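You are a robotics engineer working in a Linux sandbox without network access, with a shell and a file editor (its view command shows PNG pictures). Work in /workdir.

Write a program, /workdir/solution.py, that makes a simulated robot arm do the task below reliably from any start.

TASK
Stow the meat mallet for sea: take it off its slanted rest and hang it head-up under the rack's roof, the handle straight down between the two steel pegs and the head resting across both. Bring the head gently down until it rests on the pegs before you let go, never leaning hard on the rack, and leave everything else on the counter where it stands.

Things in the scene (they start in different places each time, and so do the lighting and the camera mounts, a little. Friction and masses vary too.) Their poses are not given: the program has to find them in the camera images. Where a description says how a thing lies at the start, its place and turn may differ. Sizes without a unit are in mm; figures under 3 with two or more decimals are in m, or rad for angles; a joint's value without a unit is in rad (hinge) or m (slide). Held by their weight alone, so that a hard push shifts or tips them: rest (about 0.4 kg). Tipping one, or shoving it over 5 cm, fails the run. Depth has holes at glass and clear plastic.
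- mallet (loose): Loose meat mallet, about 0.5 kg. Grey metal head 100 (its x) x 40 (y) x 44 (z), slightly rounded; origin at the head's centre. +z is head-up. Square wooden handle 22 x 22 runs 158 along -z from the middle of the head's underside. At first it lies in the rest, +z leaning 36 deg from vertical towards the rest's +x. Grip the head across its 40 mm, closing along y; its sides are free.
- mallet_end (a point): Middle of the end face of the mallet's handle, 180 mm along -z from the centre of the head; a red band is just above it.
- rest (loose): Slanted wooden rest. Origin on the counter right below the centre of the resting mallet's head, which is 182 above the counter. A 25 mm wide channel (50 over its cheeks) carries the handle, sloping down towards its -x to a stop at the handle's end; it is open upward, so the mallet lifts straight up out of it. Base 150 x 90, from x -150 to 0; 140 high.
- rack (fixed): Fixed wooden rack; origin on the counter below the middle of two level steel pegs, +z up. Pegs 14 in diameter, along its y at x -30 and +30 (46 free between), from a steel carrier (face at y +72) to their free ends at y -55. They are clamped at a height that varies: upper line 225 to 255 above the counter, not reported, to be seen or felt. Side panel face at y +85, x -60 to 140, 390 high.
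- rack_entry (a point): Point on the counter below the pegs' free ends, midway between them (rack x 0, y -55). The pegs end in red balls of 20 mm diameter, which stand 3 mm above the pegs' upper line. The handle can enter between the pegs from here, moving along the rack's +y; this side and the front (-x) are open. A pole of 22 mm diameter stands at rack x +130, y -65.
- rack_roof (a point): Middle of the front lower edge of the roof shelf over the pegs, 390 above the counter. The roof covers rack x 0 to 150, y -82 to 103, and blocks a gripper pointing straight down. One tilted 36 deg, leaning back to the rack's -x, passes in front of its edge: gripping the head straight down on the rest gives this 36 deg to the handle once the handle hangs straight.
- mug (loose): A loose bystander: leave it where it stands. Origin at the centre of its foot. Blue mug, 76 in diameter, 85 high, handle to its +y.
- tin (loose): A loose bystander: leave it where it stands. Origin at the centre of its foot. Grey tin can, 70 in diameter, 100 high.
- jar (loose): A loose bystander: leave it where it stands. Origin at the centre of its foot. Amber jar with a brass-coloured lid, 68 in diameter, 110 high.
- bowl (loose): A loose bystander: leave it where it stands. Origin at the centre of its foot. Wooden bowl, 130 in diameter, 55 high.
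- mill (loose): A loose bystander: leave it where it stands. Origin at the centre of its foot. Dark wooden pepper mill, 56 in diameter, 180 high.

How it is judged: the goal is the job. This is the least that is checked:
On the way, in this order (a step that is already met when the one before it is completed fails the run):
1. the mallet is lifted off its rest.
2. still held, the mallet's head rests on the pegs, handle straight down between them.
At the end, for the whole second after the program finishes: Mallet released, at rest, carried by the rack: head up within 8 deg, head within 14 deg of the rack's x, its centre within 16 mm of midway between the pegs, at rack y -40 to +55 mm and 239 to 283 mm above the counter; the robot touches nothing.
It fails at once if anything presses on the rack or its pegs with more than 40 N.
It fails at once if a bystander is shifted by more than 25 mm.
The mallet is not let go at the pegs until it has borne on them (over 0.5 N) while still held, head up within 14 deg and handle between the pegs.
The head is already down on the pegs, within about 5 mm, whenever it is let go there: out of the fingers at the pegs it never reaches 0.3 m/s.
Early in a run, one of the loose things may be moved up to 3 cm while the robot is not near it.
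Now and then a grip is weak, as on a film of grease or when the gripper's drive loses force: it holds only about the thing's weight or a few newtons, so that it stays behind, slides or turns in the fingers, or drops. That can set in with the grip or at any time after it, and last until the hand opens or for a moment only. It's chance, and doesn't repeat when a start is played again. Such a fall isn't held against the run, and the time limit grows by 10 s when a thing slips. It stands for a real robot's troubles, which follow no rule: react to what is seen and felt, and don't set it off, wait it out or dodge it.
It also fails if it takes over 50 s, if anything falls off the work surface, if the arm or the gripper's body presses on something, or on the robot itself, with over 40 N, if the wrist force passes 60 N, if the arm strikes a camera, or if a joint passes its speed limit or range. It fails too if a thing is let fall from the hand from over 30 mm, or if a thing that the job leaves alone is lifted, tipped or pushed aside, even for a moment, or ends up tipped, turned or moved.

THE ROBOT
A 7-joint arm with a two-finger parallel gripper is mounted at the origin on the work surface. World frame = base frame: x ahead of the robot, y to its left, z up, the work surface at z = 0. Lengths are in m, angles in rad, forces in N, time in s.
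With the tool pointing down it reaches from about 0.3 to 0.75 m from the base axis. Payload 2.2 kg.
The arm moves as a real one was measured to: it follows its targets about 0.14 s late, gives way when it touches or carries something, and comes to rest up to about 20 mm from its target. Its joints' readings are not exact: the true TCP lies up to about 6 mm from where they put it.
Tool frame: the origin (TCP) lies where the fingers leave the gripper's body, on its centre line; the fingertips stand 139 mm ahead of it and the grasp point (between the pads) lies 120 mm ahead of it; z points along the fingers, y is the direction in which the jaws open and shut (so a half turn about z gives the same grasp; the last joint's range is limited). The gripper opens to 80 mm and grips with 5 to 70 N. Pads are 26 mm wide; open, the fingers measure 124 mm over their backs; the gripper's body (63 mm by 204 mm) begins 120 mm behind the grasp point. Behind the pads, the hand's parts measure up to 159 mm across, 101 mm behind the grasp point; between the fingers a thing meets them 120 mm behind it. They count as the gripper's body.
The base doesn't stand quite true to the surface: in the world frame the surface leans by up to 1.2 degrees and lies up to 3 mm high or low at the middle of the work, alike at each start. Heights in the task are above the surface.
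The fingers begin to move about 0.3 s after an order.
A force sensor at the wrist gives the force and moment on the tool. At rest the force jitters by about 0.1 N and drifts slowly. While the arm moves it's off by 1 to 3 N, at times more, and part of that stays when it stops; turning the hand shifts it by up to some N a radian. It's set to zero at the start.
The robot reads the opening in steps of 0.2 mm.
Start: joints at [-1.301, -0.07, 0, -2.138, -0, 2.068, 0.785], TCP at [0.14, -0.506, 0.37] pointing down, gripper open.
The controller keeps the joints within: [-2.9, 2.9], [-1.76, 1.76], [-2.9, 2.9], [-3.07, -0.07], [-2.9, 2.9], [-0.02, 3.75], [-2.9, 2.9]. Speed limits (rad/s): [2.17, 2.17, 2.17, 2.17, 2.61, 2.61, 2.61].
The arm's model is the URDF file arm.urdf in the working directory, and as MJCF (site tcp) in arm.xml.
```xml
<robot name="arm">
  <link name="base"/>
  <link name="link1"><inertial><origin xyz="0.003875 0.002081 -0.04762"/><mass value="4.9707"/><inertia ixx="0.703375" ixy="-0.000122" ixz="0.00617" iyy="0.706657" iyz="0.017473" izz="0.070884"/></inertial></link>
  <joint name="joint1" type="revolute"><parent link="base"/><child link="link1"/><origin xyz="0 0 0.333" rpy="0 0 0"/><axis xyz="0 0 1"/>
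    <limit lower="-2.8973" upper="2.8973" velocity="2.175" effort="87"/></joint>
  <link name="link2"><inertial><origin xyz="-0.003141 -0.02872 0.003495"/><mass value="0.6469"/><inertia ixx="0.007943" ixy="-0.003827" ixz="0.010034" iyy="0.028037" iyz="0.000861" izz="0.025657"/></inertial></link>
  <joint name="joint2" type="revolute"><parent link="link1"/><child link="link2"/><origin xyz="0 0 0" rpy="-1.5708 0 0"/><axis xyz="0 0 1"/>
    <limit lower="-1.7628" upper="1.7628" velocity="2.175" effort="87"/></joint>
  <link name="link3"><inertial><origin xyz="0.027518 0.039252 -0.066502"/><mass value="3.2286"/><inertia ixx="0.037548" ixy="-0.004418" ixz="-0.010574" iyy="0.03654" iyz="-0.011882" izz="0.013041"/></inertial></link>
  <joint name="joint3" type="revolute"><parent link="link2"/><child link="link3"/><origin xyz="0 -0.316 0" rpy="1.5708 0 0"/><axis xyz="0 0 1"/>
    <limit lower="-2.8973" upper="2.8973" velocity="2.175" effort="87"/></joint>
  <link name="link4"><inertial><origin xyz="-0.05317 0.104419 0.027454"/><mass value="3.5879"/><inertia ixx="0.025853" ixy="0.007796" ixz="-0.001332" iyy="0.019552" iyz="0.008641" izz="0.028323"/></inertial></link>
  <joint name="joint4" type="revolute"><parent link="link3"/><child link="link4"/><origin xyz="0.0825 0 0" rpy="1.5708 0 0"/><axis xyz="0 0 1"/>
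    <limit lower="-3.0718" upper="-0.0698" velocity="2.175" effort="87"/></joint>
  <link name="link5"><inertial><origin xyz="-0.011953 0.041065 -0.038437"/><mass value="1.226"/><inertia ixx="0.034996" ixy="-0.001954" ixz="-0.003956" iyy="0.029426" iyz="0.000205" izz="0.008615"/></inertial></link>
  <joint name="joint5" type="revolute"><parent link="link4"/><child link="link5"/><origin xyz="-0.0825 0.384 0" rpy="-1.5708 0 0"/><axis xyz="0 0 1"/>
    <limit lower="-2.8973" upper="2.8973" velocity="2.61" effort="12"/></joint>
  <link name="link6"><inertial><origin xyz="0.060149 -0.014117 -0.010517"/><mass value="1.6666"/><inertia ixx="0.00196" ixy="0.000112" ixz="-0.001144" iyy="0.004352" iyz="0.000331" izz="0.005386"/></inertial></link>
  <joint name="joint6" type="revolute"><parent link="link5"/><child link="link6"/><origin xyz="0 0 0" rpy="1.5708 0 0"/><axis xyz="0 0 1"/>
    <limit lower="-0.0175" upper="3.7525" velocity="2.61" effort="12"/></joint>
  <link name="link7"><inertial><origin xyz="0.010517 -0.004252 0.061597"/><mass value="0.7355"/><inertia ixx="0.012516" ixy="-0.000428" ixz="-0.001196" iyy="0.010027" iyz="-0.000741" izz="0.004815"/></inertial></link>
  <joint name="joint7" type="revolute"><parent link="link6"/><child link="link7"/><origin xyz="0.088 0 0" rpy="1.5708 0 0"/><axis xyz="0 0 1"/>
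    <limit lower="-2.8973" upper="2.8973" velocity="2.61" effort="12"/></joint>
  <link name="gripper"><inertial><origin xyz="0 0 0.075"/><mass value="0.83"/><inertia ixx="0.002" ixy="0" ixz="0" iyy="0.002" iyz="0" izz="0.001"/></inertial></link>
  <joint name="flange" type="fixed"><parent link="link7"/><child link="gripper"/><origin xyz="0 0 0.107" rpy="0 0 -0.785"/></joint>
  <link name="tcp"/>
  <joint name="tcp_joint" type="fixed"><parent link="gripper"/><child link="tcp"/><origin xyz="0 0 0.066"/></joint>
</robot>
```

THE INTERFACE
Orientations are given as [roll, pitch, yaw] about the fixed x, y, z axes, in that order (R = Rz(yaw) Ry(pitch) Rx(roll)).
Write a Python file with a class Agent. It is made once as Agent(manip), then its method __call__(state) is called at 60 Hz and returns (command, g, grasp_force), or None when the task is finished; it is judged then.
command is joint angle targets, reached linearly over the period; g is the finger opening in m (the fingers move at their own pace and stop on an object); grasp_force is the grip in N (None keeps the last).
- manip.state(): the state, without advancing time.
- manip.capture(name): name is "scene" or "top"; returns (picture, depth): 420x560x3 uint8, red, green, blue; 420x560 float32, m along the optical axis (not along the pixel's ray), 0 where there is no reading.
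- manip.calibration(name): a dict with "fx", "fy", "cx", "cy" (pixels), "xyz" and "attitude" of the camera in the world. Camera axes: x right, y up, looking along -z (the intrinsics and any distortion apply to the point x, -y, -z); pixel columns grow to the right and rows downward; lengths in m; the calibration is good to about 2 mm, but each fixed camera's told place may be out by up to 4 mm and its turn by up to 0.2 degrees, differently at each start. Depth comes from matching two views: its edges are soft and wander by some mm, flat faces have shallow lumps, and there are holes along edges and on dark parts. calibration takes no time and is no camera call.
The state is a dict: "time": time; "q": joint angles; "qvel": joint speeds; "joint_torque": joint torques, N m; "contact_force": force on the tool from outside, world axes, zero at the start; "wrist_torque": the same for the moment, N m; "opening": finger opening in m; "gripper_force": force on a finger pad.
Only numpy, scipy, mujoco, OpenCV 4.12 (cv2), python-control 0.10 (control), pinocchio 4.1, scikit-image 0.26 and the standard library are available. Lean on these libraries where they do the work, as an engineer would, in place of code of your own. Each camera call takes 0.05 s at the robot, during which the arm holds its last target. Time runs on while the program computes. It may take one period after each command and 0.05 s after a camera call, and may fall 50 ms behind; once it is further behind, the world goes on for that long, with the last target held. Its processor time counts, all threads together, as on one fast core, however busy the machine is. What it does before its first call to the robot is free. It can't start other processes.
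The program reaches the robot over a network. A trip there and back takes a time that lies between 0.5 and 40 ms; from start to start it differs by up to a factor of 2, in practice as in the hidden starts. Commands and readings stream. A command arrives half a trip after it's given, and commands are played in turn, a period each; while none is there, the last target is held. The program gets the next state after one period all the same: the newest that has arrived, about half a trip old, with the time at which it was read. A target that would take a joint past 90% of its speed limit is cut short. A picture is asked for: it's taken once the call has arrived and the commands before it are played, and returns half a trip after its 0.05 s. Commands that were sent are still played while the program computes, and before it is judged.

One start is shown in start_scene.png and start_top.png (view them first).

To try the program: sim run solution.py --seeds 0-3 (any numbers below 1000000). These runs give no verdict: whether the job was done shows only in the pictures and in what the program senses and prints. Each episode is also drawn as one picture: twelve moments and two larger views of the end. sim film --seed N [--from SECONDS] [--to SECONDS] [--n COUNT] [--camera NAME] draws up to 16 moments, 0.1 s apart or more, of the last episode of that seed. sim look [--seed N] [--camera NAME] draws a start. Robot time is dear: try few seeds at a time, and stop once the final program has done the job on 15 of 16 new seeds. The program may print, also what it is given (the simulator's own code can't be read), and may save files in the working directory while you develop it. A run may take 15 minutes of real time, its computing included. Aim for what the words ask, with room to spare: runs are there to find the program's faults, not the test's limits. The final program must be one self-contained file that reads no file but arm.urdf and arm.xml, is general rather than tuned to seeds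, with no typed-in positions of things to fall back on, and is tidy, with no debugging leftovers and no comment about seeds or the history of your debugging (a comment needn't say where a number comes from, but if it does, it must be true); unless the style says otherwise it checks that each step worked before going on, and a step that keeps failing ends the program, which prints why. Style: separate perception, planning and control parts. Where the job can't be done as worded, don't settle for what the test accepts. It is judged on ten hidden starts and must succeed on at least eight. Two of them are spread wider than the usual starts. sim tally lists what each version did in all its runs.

View /workdir/start_scene.png

View /workdir/start_top.png

```bash
cd /workdir; ls -la; cat arm.xml; sim --help; sim run --help; sim film --help; sim look --help; nproc; python -V
```

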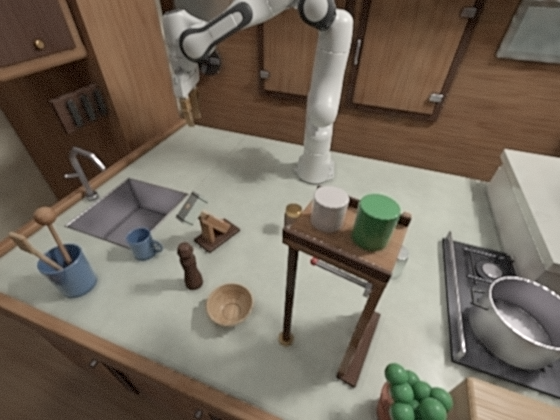

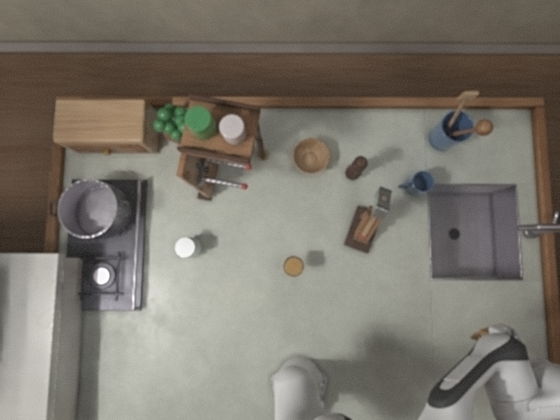

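```text
total 660
drwxr-xr-x  3 agent agent   4096 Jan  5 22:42 .
drwxr-xr-x 23 root  root    4096 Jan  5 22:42 ..
-rw-r--r--  1 agent agent   3567 Jan  1  1970 arm.urdf
-rw-r--r--  1 agent agent   2532 Jan  1  1970 arm.xml
drwxr-xr-x  2 agent agent   4096 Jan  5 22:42 pics
-rw-r--r--  1 agent agent 349738 Jan  1  1970 start_scene.png
-rw-r--r--  1 agent agent 301726 Jan  1  1970 start_top.png
<mujoco model="arm">
  <compiler angle="radian" eulerseq="XYZ"/>
  <worldbody>
    <body name="link1" pos="0 0 0.333" euler="0 0 0">
      <joint name="joint1" axis="0 0 1" range="-2.8973 2.8973" armature="0.258"/>
      <inertial pos="0.003875 0.002081 -0.04762" mass="4.9707" fullinertia="0.703375 0.706657 0.070884 -0.000122 0.00617 0.017473"/>
      <body name="link2" pos="0 0 0" euler="-1.5708 0 0">
        <joint name="joint2" axis="0 0 1" range="-1.7628 1.7628" armature="0.307"/>
        <inertial pos="-0.003141 -0.02872 0.003495" mass="0.6469" fullinertia="0.007943 0.028037 0.025657 -0.003827 0.010034 0.000861"/>
        <body name="link3" pos="0 -0.316 0" euler="1.5708 0 0">
          <joint name="joint3" axis="0 0 1" range="-2.8973 2.8973" armature="0.185"/>
          <inertial pos="0.027518 0.039252 -0.066502" mass="3.2286" fullinertia="0.037548 0.03654 0.013041 -0.004418 -0.010574 -0.011882"/>
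          <body name="link4" pos="0.0825 0 0" euler="1.5708 0 0">
            <joint name="joint4" axis="0 0 1" range="-3.0718 -0.0698" armature="0.19"/>
            <inertial pos="-0.05317 0.104419 0.027454" mass="3.5879" fullinertia="0.025853 0.019552 0.028323 0.007796 -0.001332 0.008641"/>
            <body name="link5" pos="-0.0825 0.384 0" euler="-1.5708 0 0">
              <joint name="joint5" axis="0 0 1" range="-2.8973 2.8973" armature="0.03"/>
              <inertial pos="-0.011953 0.041065 -0.038437" mass="1.226" fullinertia="0.034996 0.029426 0.008615 -0.001954 -0.003956 0.000205"/>
              <body name="link6" pos="0 0 0" euler="1.5708 0 0">
                <joint name="joint6" axis="0 0 1" range="-0.0175 3.7525" armature="0.056"/>
                <inertial pos="0.060149 -0.014117 -0.010517" mass="1.6666" fullinertia="0.00196 0.004352 0.005386 0.000112 -0.001144 0.000331"/>
                <body name="link7" pos="0.088 0 0" euler="1.5708 0 0">
                  <joint name="joint7" axis="0 0 1" range="-2.8973 2.8973" armature="0.037"/>
                  <inertial pos="0.010517 -0.004252 0.061597" mass="0.7355" fullinertia="0.012516 0.010027 0.004815 -0.000428 -0.001196 -0.000741"/>
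                  <body name="gripper" pos="0 0 0.107" euler="0 0 -0.785">
                    <inertial pos="0 0 0.075" mass="0.83" diaginertia="0.002 0.002 0.001"/>
                    <site name="tcp" pos="0 0 0.066"/>
                  </body>
                </body>
              </body>
            </body>
          </body>
        </body>
      </body>
    </body>
  </worldbody>
</mujoco>usage: sim [-h] {run,look,film,tally} ...

positional arguments:
  {run,look,film,tally}

options:
  -h, --help            show this help message and exit
usage: sim run [-h] [--seeds SEEDS] [--film] program

positional arguments:
  program

options:
  -h, --help     show this help message and exit
  --seeds SEEDS
  --film
usage: sim film [-h] [--seed SEED] [--from START] [--to STOP] [--n N]
                [--camera CAMERA]

options:
  -h, --help       show this help message and exit
  --seed SEED
  --from START
  --to STOP
  --n N
  --camera CAMERA
usage: sim look [-h] [--seed SEED] [--camera CAMERA]

options:
  -h, --help       show this help message and exit
  --seed SEED
  --camera CAMERA
4
Python 3.13.15
```

```bash
cd /workdir; sim look --seed 1; sim look --seed 2 --camera top; ls pics; sim tally
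```

```text
picture: /workdir/pics/look_1.png
picture: /workdir/pics/look_2.png
look_1.png
look_2.png
no runs yet
```

View /workdir/pics/look_1.png

View /workdir/pics/look_2.png

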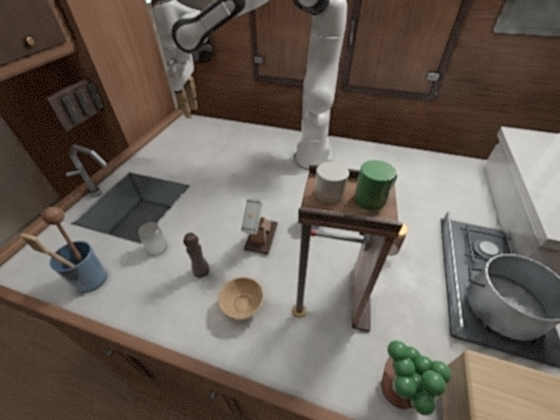

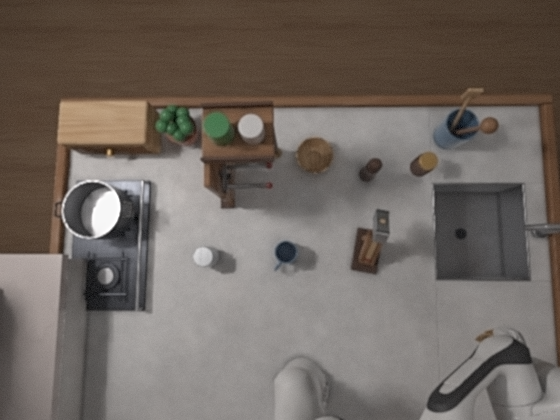

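```bash
cd /workdir; mkdir -p data dev; cat > dev/grab.py <<'E'
import numpy as np, pickle, time, os
class Agent:
    def __init__(s, m): s.m=m
    def __call__(s, st):
        d={'state':st}
        for n in ('top','scene'):
            d[n]=[s.m.capture(n) for _ in range(3)]
            d[n+'_cal']=s.m.calibration(n)
        print(st, d['top_cal'], d['scene_cal'], s.m.state()['time'])
        k=len([f for f in os.listdir('data') if f.startswith('g')])
        pickle.dump(d,open('data/g_%d.pkl'%time.time_ns(),'wb'))
        return None
E
cp dev/grab.py grab.py; time sim run grab.py --seeds 0-7; ls data pics
```

```text
seed 0: ran (1.7 s)
  peaks (forces smoothed over 0.04 s; joint_speed as a share of its limit): {'wrist_N': 0.04, 'joint_speed': 0.0}
  printed:
    {'time': 0.0, 'q': array([-1.30099793e+00, -6.90834724e-02,  1.02788303e-04, -2.13808888e+00,
           -1.44583013e-07,  2.06781227e+00,  7.85004634e-01]), 'qvel': array([-0.00128489,  0.00015822, -0.00117336,  0.000366  ,  0.00061317,
            0.00131834, -0.00026994]), 'joint_torque': array([ -0.58437813, -27.82277383,  -0.66569564,  22.77034656,
             0.54300509,   2.43077156,  -0.04288191]), 'contact_force': array([0., 0., 0.]), 'wrist_torque': array([-0.00185588, -0.00120045, -0.00279153]), 'gripper_force': 0.0, 'opening': 0.08044399999999999} {'fx': 385.08617112758554, 'fy': 385.08617112758554, 'cx': 286.27997060643264, 'cy': 209.1339121554531, 'xyz': array([0.3960509 , 0.01802029, 1.37744419]), 'attitude': array([ 0.13753017,  0.00199165, -1.5583075 ])} {'fx': 289.29508881944713, 'fy': 289.29508881944713, 'cx': 275.37355306887974, 'cy': 210.9048864496885, 'xyz': array([1.12677888, 0.19039503, 0.80950365]), 'attitude': array([ 0.80163521, -0.00236078,  1.86316776])} 0.3917
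seed 1: ran (1.69 s)
  peaks (forces smoothed over 0.04 s; joint_speed as a share of its limit): {'wrist_N': 0.04, 'joint_speed': 0.0}
  printed:
    {'time': 0.0, 'q': array([-1.30099496e+00, -6.90807535e-02,  9.86508983e-05, -2.13809184e+00,
            6.93489146e-07,  2.06782012e+00,  7.84998770e-01]), 'qvel': array([-1.09993340e-03,  6.27960749e-04,  1.23982489e-03,  1.46022045e-03,
            7.71944098e-04,  3.58243710e-04,  9.24310304e-05]), 'joint_torque': array([ -0.58026258, -27.79215025,  -0.65097376,  22.80680052,
             0.57028419,   2.44253317,  -0.04336139]), 'contact_force': array([0., 0., 0.]), 'wrist_torque': array([ 0.00275471, -0.00630266,  0.00186471]), 'gripper_force': 0.0, 'opening': 0.08044399999999999} {'fx': 385.08617112758554, 'fy': 385.08617112758554, 'cx': 286.27997060643264, 'cy': 209.1339121554531, 'xyz': array([0.39821064, 0.03797698, 1.36100262]), 'attitude': array([ 0.1409142 , -0.02522554, -1.55714139])} {'fx': 289.29508881944713, 'fy': 289.29508881944713, 'cx': 275.37355306887974, 'cy': 210.9048864496885, 'xyz': array([1.11002071, 0.21055412, 0.81156912]), 'attitude': array([0.76723135, 0.01946748, 1.89651101])} 0.3833
seed 2: ran (1.7 s)
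  peaks (forces smoothed over 0.04 s; joint_speed as a share of its limit): {'wrist_N': 0.04, 'joint_speed': 0.0}
  printed:
    {'time': 0.0, 'q': array([-1.30099097e+00, -6.90806520e-02,  1.00558996e-04, -2.13808916e+00,
           -2.53427038e-06,  2.06782250e+00,  7.85000748e-01]), 'qvel': array([ 0.00076843,  0.00113262,  0.00063218, -0.00055612,  0.0006158 ,
           -0.00028714, -0.00029855]), 'joint_torque': array([ -0.58493059, -27.82025922,  -0.69674313,  22.77001253,
             0.55139475,   2.43284994,  -0.07600616]), 'contact_force': array([0., 0., 0.]), 'wrist_torque': array([ 0.00069377,  0.00361942, -0.00197127]), 'gripper_force': 0.0, 'opening': 0.08044399999999999} {'fx': 385.08617112758554, 'fy': 385.08617112758554, 'cx': 286.27997060643264, 'cy': 209.1339121554531, 'xyz': array([0.39429724, 0.01027705, 1.35987651]), 'attitude': array([ 0.13391305,  0.03232556, -1.56751461])} {'fx': 289.29508881944713, 'fy': 289.29508881944713, 'cx': 275.37355306887974, 'cy': 210.9048864496885, 'xyz': array([1.10001478, 0.21502968, 0.80553483]), 'attitude': array([ 0.79500543, -0.00936005,  1.90153014])} 0.3917
seed 3: ran (1.66 s)
  peaks (forces smoothed over 0.04 s; joint_speed as a share of its limit): {'wrist_N': 0.04, 'joint_speed': 0.0}
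  printed:
    {'time': 0.0, 'q': array([-1.30099385e+00, -6.90811858e-02,  9.75958174e-05, -2.13808950e+00,
            4.68642817e-06,  2.06781855e+00,  7.85001683e-01]), 'qvel': array([ 1.08194692e-04,  1.38225501e-03, -3.75438076e-04, -2.61621758e-04,
            3.00637965e-06, -1.37145477e-03, -4.63501129e-04]), 'joint_torque': array([ -0.55383967, -27.8071819 ,  -0.6807549 ,  22.74204545,
             0.55059859,   2.45062464,  -0.03697012]), 'contact_force': array([0., 0., 0.]), 'wrist_torque': array([-0.00183338, -0.00254873, -0.00389745]), 'gripper_force': 0.0, 'opening': 0.08044399999999999} {'fx': 385.08617112758554, 'fy': 385.08617112758554, 'cx': 286.27997060643264, 'cy': 209.1339121554531, 'xyz': array([0.42276904, 0.00656461, 1.39377122]), 'attitude': array([ 0.09682195,  0.00797893, -1.55582124])} {'fx': 289.29508881944713, 'fy': 289.29508881944713, 'cx': 275.37355306887974, 'cy': 210.9048864496885, 'xyz': array([1.11635742, 0.21436639, 0.80639387]), 'attitude': array([0.81697814, 0.00782031, 1.91406858])} 0.3583
seed 4: ran (1.68 s)
  peaks (forces smoothed over 0.04 s; joint_speed as a share of its limit): {'wrist_N': 0.04, 'joint_speed': 0.0}
  printed:
    {'time': 0.0, 'q': array([-1.30099426e+00, -6.90806286e-02,  9.97212345e-05, -2.13808712e+00,
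            1.31235318e-06,  2.06781835e+00,  7.84995245e-01]), 'qvel': array([-0.00038575,  0.00012038, -0.00070651,  0.0006643 ,  0.00048812,
           -0.00085522, -0.00046678]), 'joint_torque': array([ -0.57394079, -27.84504304,  -0.69194575,  22.77562854,
             0.53666754,   2.47316527,  -0.08342472]), 'contact_force': array([0., 0., 0.]), 'wrist_torque': array([ 0.0072392 , -0.00519949,  0.00777407]), 'gripper_force': 0.0, 'opening': 0.08044399999999999} {'fx': 385.08617112758554, 'fy': 385.08617112758554, 'cx': 286.27997060643264, 'cy': 209.1339121554531, 'xyz': array([0.41399893, 0.0090382 , 1.38591706]), 'attitude': array([ 0.13648106,  0.00579409, -1.59660091])} {'fx': 289.29508881944713, 'fy': 289.29508881944713, 'cx': 275.37355306887974, 'cy': 210.9048864496885, 'xyz': array([1.14021344, 0.20563763, 0.79942189]), 'attitude': array([ 0.8620836 , -0.01158402,  1.88340773])} 0.375
seed 5: ran (1.7 s)
  peaks (forces smoothed over 0.04 s; joint_speed as a share of its limit): {'wrist_N': 0.04, 'joint_speed': 0.0}
  printed:
    {'time': 0.0, 'q': array([-1.30099362e+00, -6.90837744e-02,  9.89498138e-05, -2.13809402e+00,
            1.87593573e-06,  2.06781462e+00,  7.84994346e-01]), 'qvel': array([-0.00064043, -0.00043914,  0.0002588 ,  0.00034628,  0.00056054,
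           -0.00219712, -0.00120013]), 'joint_torque': array([ -0.56116777, -27.85248098,  -0.66387875,  22.7279496 ,
             0.53114144,   2.42524463,  -0.03038489]), 'contact_force': array([0., 0., 0.]), 'wrist_torque': array([-0.00061179,  0.00163758,  0.00262506]), 'gripper_force': 0.0, 'opening': 0.08044399999999999} {'fx': 385.08617112758554, 'fy': 385.08617112758554, 'cx': 286.27997060643264, 'cy': 209.1339121554531, 'xyz': array([0.40038224, 0.01761363, 1.39276404]), 'attitude': array([ 0.12735328, -0.00353096, -1.57644299])} {'fx': 289.29508881944713, 'fy': 289.29508881944713, 'cx': 275.37355306887974, 'cy': 210.9048864496885, 'xyz': array([1.13804643, 0.21032408, 0.80717996]), 'attitude': array([0.82501071, 0.00541657, 1.89957784])} 0.3917
seed 6: ran (1.7 s)
  peaks (forces smoothed over 0.04 s; joint_speed as a share of its limit): {'wrist_N': 0.04, 'joint_speed': 0.0}
  printed:
    {'time': 0.0, 'q': array([-1.30099820e+00, -6.90842617e-02,  9.88426563e-05, -2.13809077e+00,
           -3.52021497e-06,  2.06782198e+00,  7.84999480e-01]), 'qvel': array([ 6.33408527e-05,  2.13628927e-05, -5.29457710e-04,  7.57862177e-04,
            2.60444922e-04, -9.32498407e-04, -3.46997236e-04]), 'joint_torque': array([ -0.5479705 , -27.79373715,  -0.66438872,  22.77584014,
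             0.51760966,   2.44854719,  -0.06474219]), 'contact_force': array([0., 0., 0.]), 'wrist_torque': array([0.00318484, 0.001159  , 0.00147715]), 'gripper_force': 0.0, 'opening': 0.08044399999999999} {'fx': 385.08617112758554, 'fy': 385.08617112758554, 'cx': 286.27997060643264, 'cy': 209.1339121554531, 'xyz': array([0.3937661 , 0.02208913, 1.3579236 ]), 'attitude': array([ 0.15491377, -0.01049949, -1.55340754])} {'fx': 289.29508881944713, 'fy': 289.29508881944713, 'cx': 275.37355306887974, 'cy': 210.9048864496885, 'xyz': array([1.1282588 , 0.21665952, 0.81483689]), 'attitude': array([ 0.80908331, -0.0072025 ,  1.89645674])} 0.3917
seed 7: ran (1.67 s)
  peaks (forces smoothed over 0.04 s; joint_speed as a share of its limit): {'wrist_N': 0.04, 'joint_speed': 0.0}
  printed:
    {'time': 0.0, 'q': array([-1.30099711e+00, -6.90805275e-02,  9.82105305e-05, -2.13809516e+00,
            1.33626918e-06,  2.06781558e+00,  7.84999324e-01]), 'qvel': array([ 3.72144041e-05,  7.93091954e-04,  9.12156430e-04, -3.58897520e-04,
            4.69104275e-04, -1.07014765e-04, -9.40438358e-04]), 'joint_torque': array([ -0.52154157, -27.8414938 ,  -0.71532048,  22.80417905,
             0.53441592,   2.39784809,  -0.04063114]), 'contact_force': array([0., 0., 0.]), 'wrist_torque': array([-0.00388765,  0.0026035 ,  0.00705305]), 'gripper_force': 0.0, 'opening': 0.08044399999999999} {'fx': 385.08617112758554, 'fy': 385.08617112758554, 'cx': 286.27997060643264, 'cy': 209.1339121554531, 'xyz': array([0.38342153, 0.01822123, 1.36862482]), 'attitude': array([ 0.15268945,  0.01462089, -1.54173585])} {'fx': 289.29508881944713, 'fy': 289.29508881944713, 'cx': 275.37355306887974, 'cy': 210.9048864496885, 'xyz': array([1.10294646, 0.19524592, 0.78549335]), 'attitude': array([0.79508681, 0.02307311, 1.86817511])} 0.3667
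8 run
data:
g_1799214348728702390.pkl
g_1799214348736951049.pkl
g_1799214349513812323.pkl
g_1799214349749716749.pkl
g_1799214353372547243.pkl
g_1799214353462385618.pkl
g_1799214354426971020.pkl
g_1799214354754446421.pkl

pics:
look_1.png
look_2.png

real	0m10.377s
user	0m0.027s
sys	0m0.006s
```

```bash
cd /workdir; cat > dev/ren.py <<'E'
import pickle,glob,os
xs=[0.3960509,0.39821064,0.39429724,0.42276904,0.41399893,0.40038224,0.3937661,0.38342153]
for f in glob.glob('data/g_*'):
    d=pickle.load(open(f,'rb'))
    k=min(range(8),key=lambda i:abs(xs[i]-d['top_cal']['xyz'][0]))
    os.rename(f,'data/s%d.pkl'%k)
E
python dev/ren.py; cat > dev/v1.py <<'E'
import pickle,numpy as np,cv2
D=[pickle.load(open('data/s%d.pkl'%k,'rb')) for k in range(8)]
for n,(x0,x1,y0,y1) in (('top',(140,460,80,300)),('scene',(130,450,150,400))):
    ims=[cv2.resize(d[n][0][0][y0:y1,x0:x1,::-1],None,fx=2,fy=2,interpolation=cv2.INTER_CUBIC) for d in D]
    cv2.imwrite('pics/m_%s.png'%n,np.vstack([np.hstack(ims[i:i+2]) for i in range(0,8,2)]))
d=D[0]
o=[]
for n in ('top','scene'):
    z=d[n][0][1]; c=cv2.applyColorMap(np.clip((z-(0.9 if n=='top' else .5))/(0.6 if n=='top' else 1)*255,0,255).astype('u1'),cv2.COLORMAP_TURBO); c[z==0]=0
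    o.append(cv2.resize(c,None,fx=2,fy=2,interpolation=0))
    z2=d[n][1][1]; m=(z>0)&(z2>0); print(np.median(abs(z-z2)[m]), ((z>0)!=(z2>0)).mean(), (z==0).mean(), np.std(d[n][0][0].astype(float)-d[n][1][0]))
cv2.imwrite('pics/dep.png',np.vstack(o))
E
python dev/v1.py
```

View /workdir/pics/m_top.png

View /workdir/pics/m_scene.png

View /workdir/pics/dep.png

```text
0.003354907 0.02102891156462585 0.024791666666666667 3.38460631896168
0.002147913 0.023397108843537413 0.04514880952380952 3.797488711344999
```

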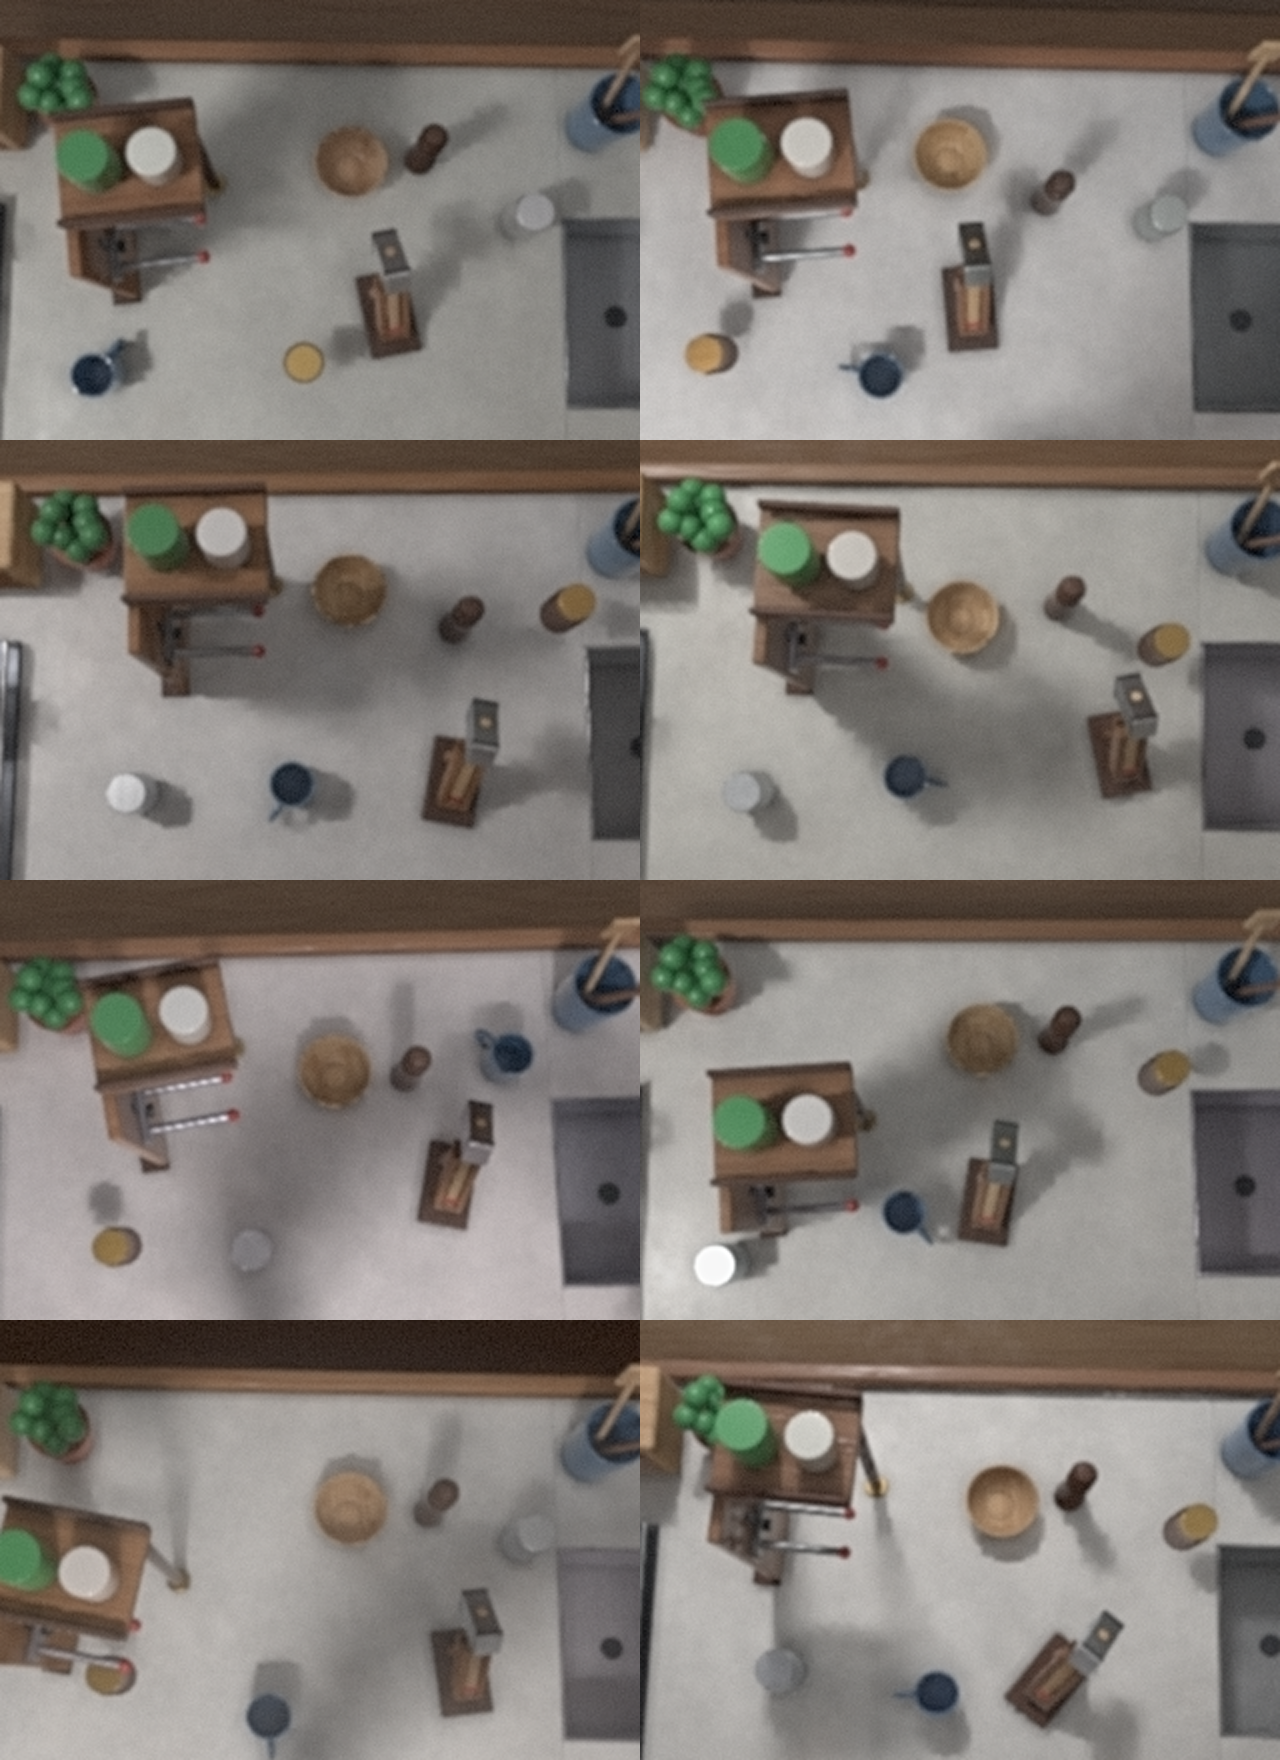

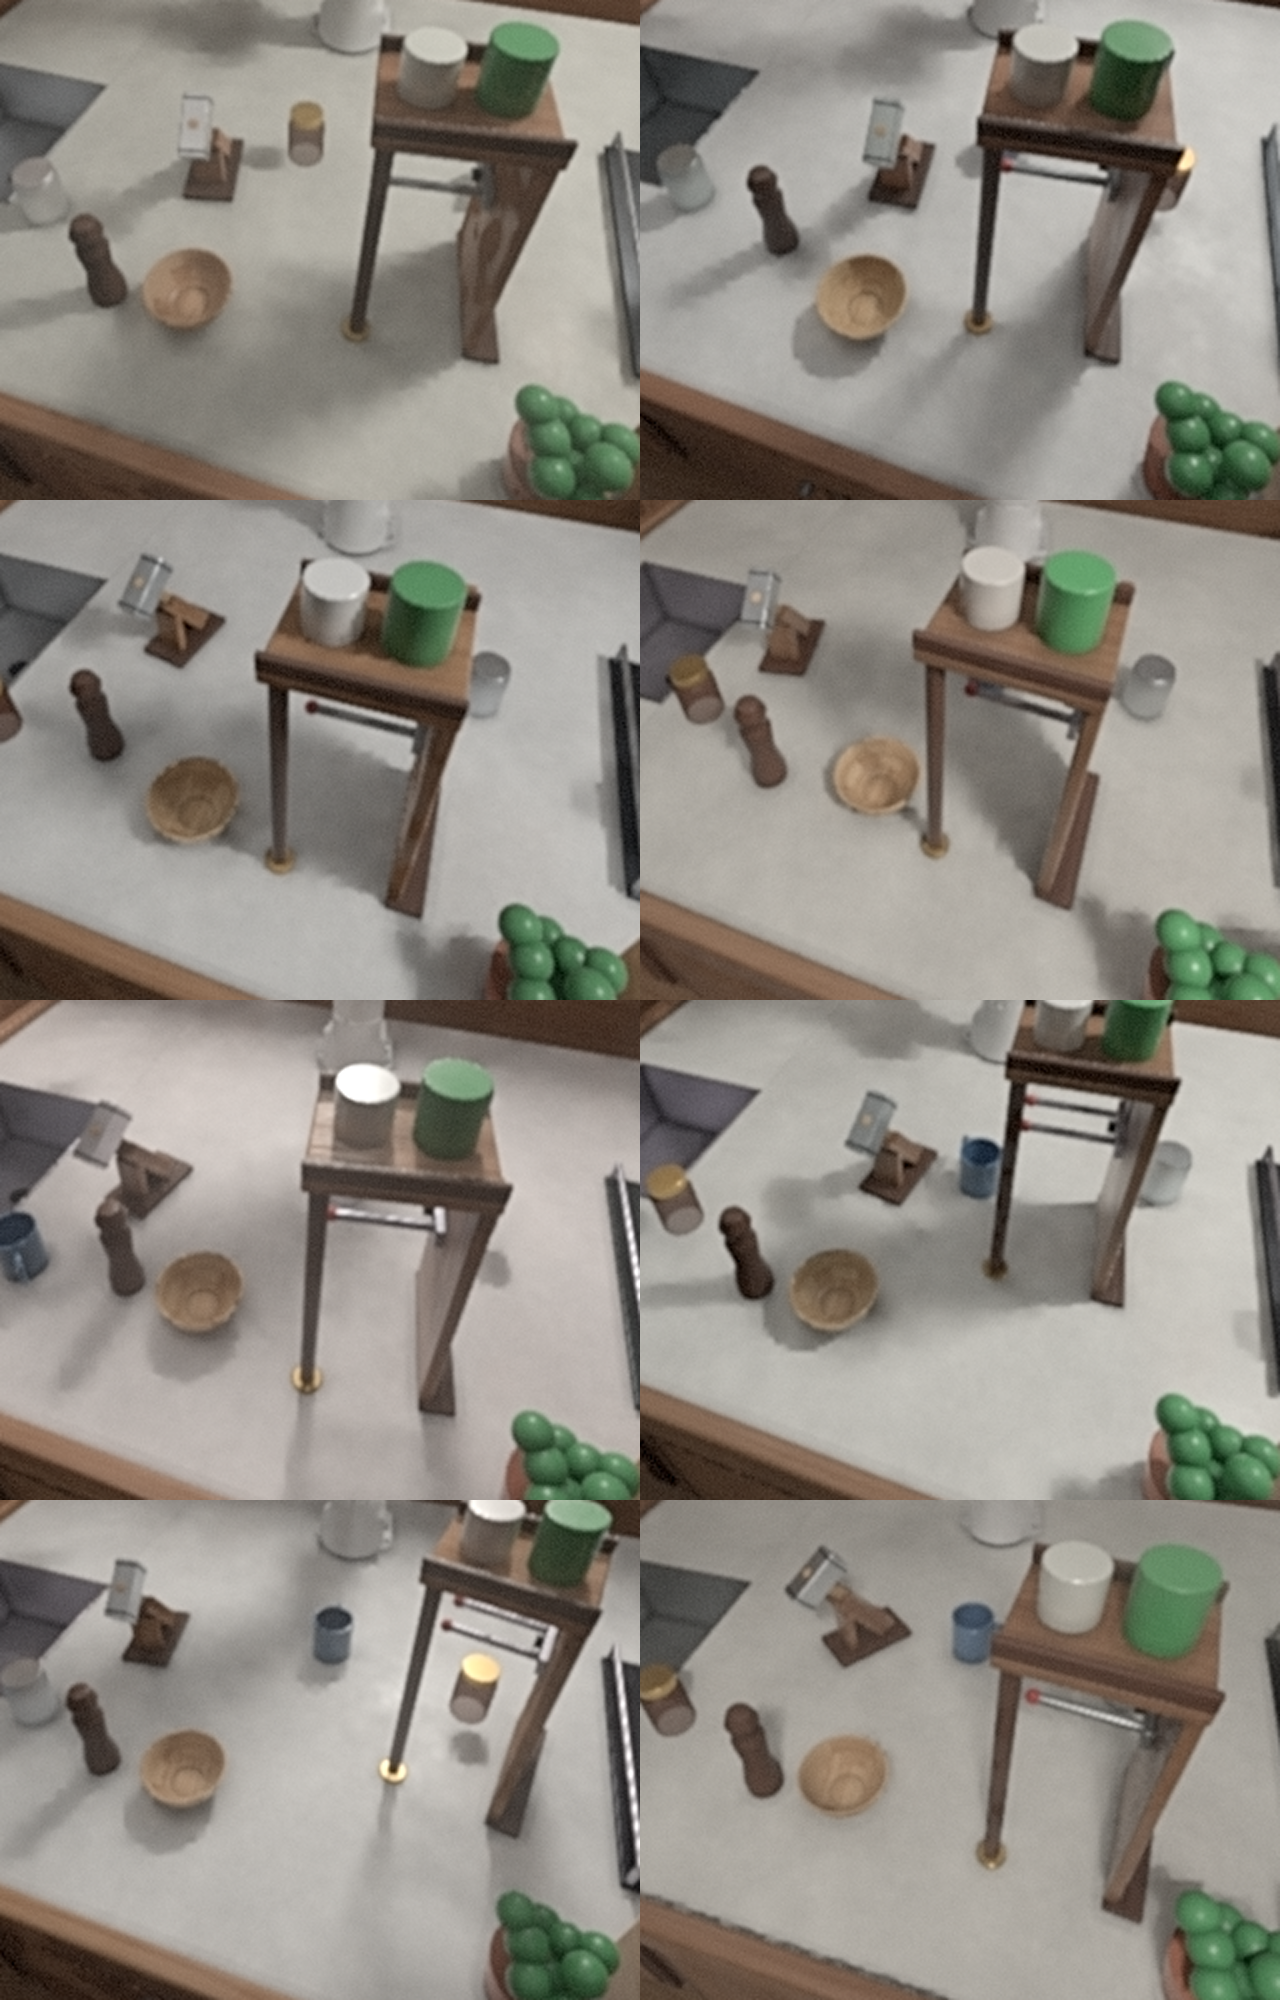

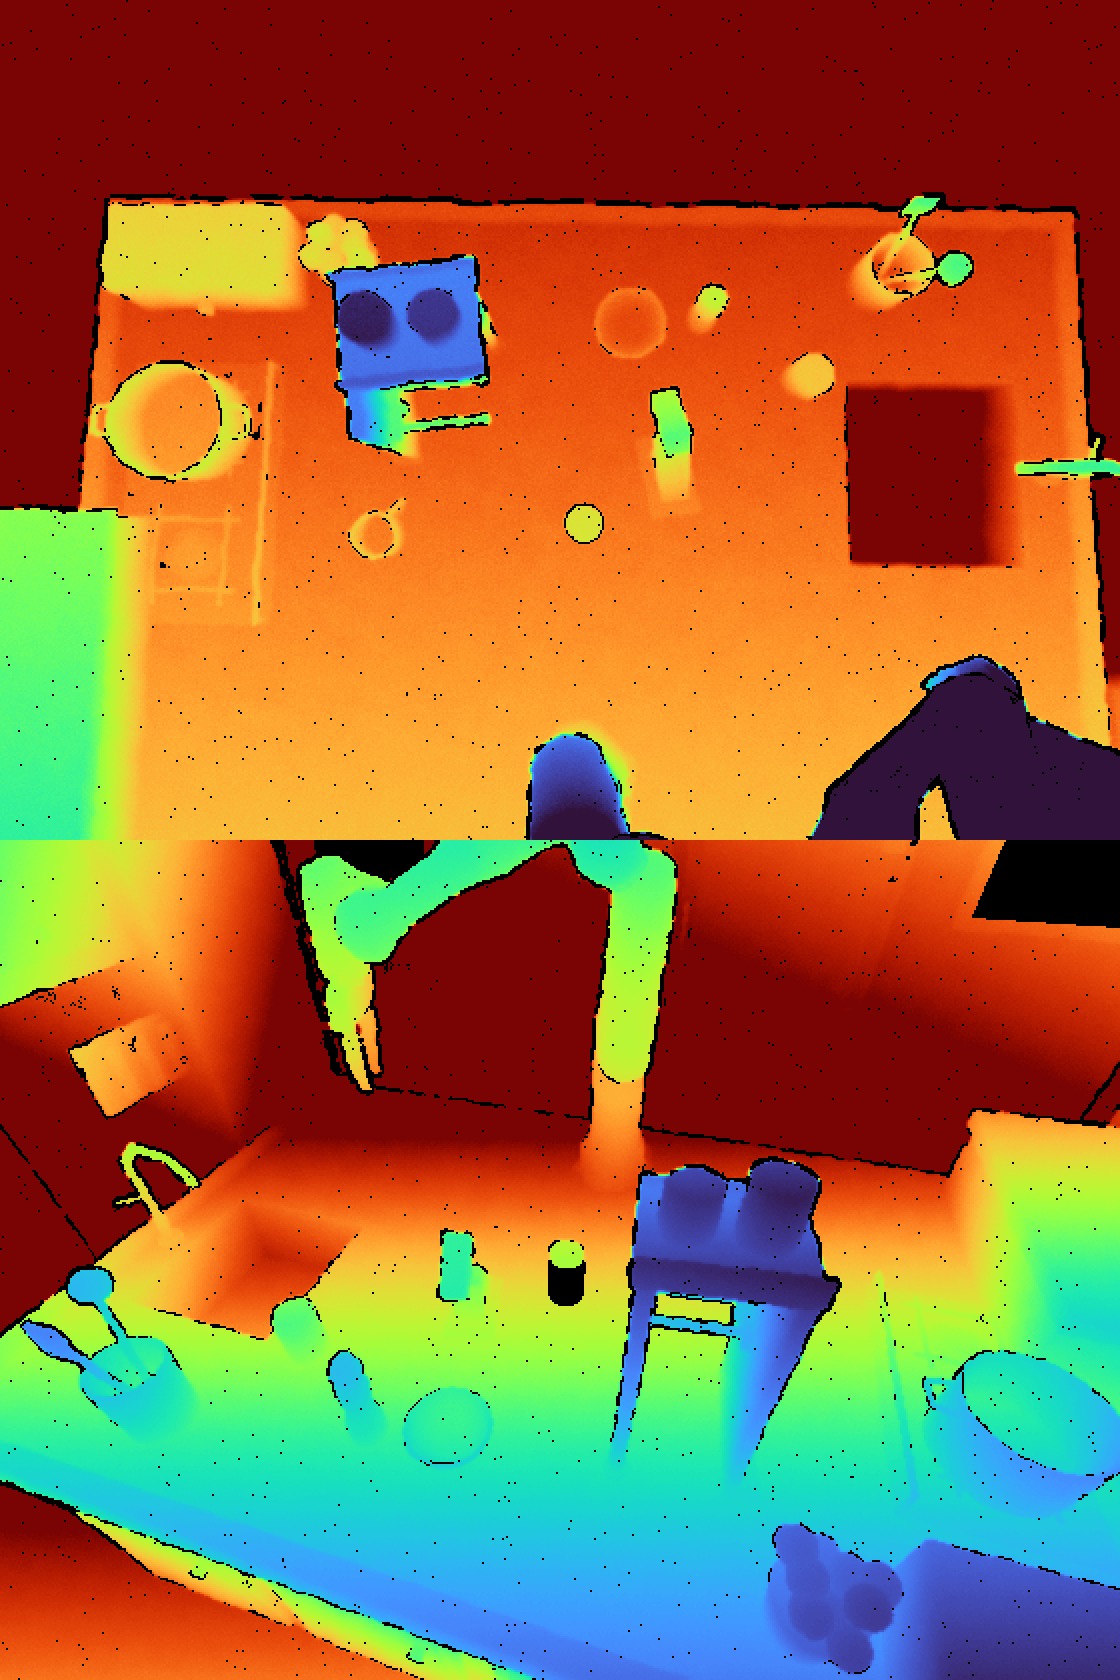

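```bash
cd /workdir; python -c "import matplotlib; print(matplotlib.__version__)"; cat > dev/c.py <<'E'
import pickle,numpy as np,cv2,warnings
from scipy.spatial.transform import Rotation as Rot
warnings.simplefilter('ignore')
def load(k): return pickle.load(open('/workdir/data/s%d.pkl'%k,'rb'))
def cloud(d,n):
    c=d[n+'_cal']; Z=np.array([f[1] for f in d[n]]); Z[Z==0]=np.nan; z=np.nanmedian(Z,0)
    rgb=np.mean([f[0] for f in d[n]],0)
    v,u=np.mgrid[:420,:560]
    P=np.stack([(u-c['cx'])/c['fx']*z,-(v-c['cy'])/c['fy']*z,-z],-1)@Rot.from_euler('xyz',c['attitude']).as_matrix().T+c['xyz']
    return P,rgb
def plot(sets,ax,rng,s):
    (a0,a1),(b0,b1)=rng
    im=np.full((int((b1-b0)*s),int((a1-a0)*s),3),255,'u1')
    for g in np.arange(np.ceil(a0/.05)*.05,a1,.05):
        x=int((g-a0)*s); cv2.line(im,(x,0),(x,9999),(220,220,220)); cv2.putText(im,'%.2f'%g,(x,10),0,.35,(0,0,0))
    for g in np.arange(np.ceil(b0/.05)*.05,b1,.05):
        y=int((b1-g)*s); cv2.line(im,(0,y),(9999,y),(220,220,220)); cv2.putText(im,'%.2f'%g,(0,y),0,.35,(0,0,0))
    for P,C in sets:
        C=np.broadcast_to(C,P.shape)
        for p,c in zip(P,C):
            cv2.circle(im,(int((p[ax[0]]-a0)*s),int((b1-p[ax[1]])*s)),1,tuple(int(x) for x in c[::-1]),-1)
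    return im
E
cat > dev/v2.py <<'E'
import sys; sys.path.insert(0,'dev')
from c import *
for k in range(8):
    d=load(k); o=[]
    for n in ('top','scene'):
        P,rgb=cloud(d,n)
        m=(abs(P[...,2])<.025)&(P[...,0]>.2)&(P[...,0]<.75)&(abs(P[...,1])<.45)
        Q=P[m]; w=np.ones(len(Q),bool)
        for i in range(5):
            A=np.c_[Q[:,0]-.5,Q[:,1],np.ones(len(Q))]; c=np.linalg.lstsq(A[w],Q[w,2])[0]; r=Q[:,2]-A@c; w=abs(r)<2.5*r[w].std()
        print(k,n,(c*1000).round(1),r[w].std().round(4))
        res=P[...,2]-(c[0]*(P[...,0]-.5)+c[1]*P[...,1]+c[2])
        o.append(cv2.applyColorMap(np.clip(np.nan_to_num(res)/.012*128+128,0,255).astype('u1'),cv2.COLORMAP_TURBO))
    if k==0: O=[]
    if k<3: O.append(np.hstack(o))
cv2.imwrite('pics/res.png',np.vstack(O))
E
python dev/v2.py
```

View /workdir/pics/res.png

```text
3.11.2
0 top [18.2  2.   5.8] 0.0021
0 scene [18.7  4.2  5.8] 0.0012
1 top [20.7  4.8  0.7] 0.002
1 scene [20.6  2.4 -1.6] 0.0012
2 top [20.4  3.1  2.4] 0.0021
2 scene [17.   4.6  1.8] 0.0012
3 top [19.9 -1.3  5.8] 0.0022
3 scene [19.4  0.9  3.3] 0.0012
4 top [18.8  3.4  1.3] 0.0021
4 scene [16.5  1.   6. ] 0.0012
5 top [20.1  1.9  1.5] 0.0022
5 scene [18.   0.2  5.6] 0.0012
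6 top [22.3  0.5  3.2] 0.002
6 scene [19.6  2.6  2.6] 0.0012
7 top [22.4  1.7  3.3] 0.0021
7 scene [17.   2.3  3.9] 0.0012
```

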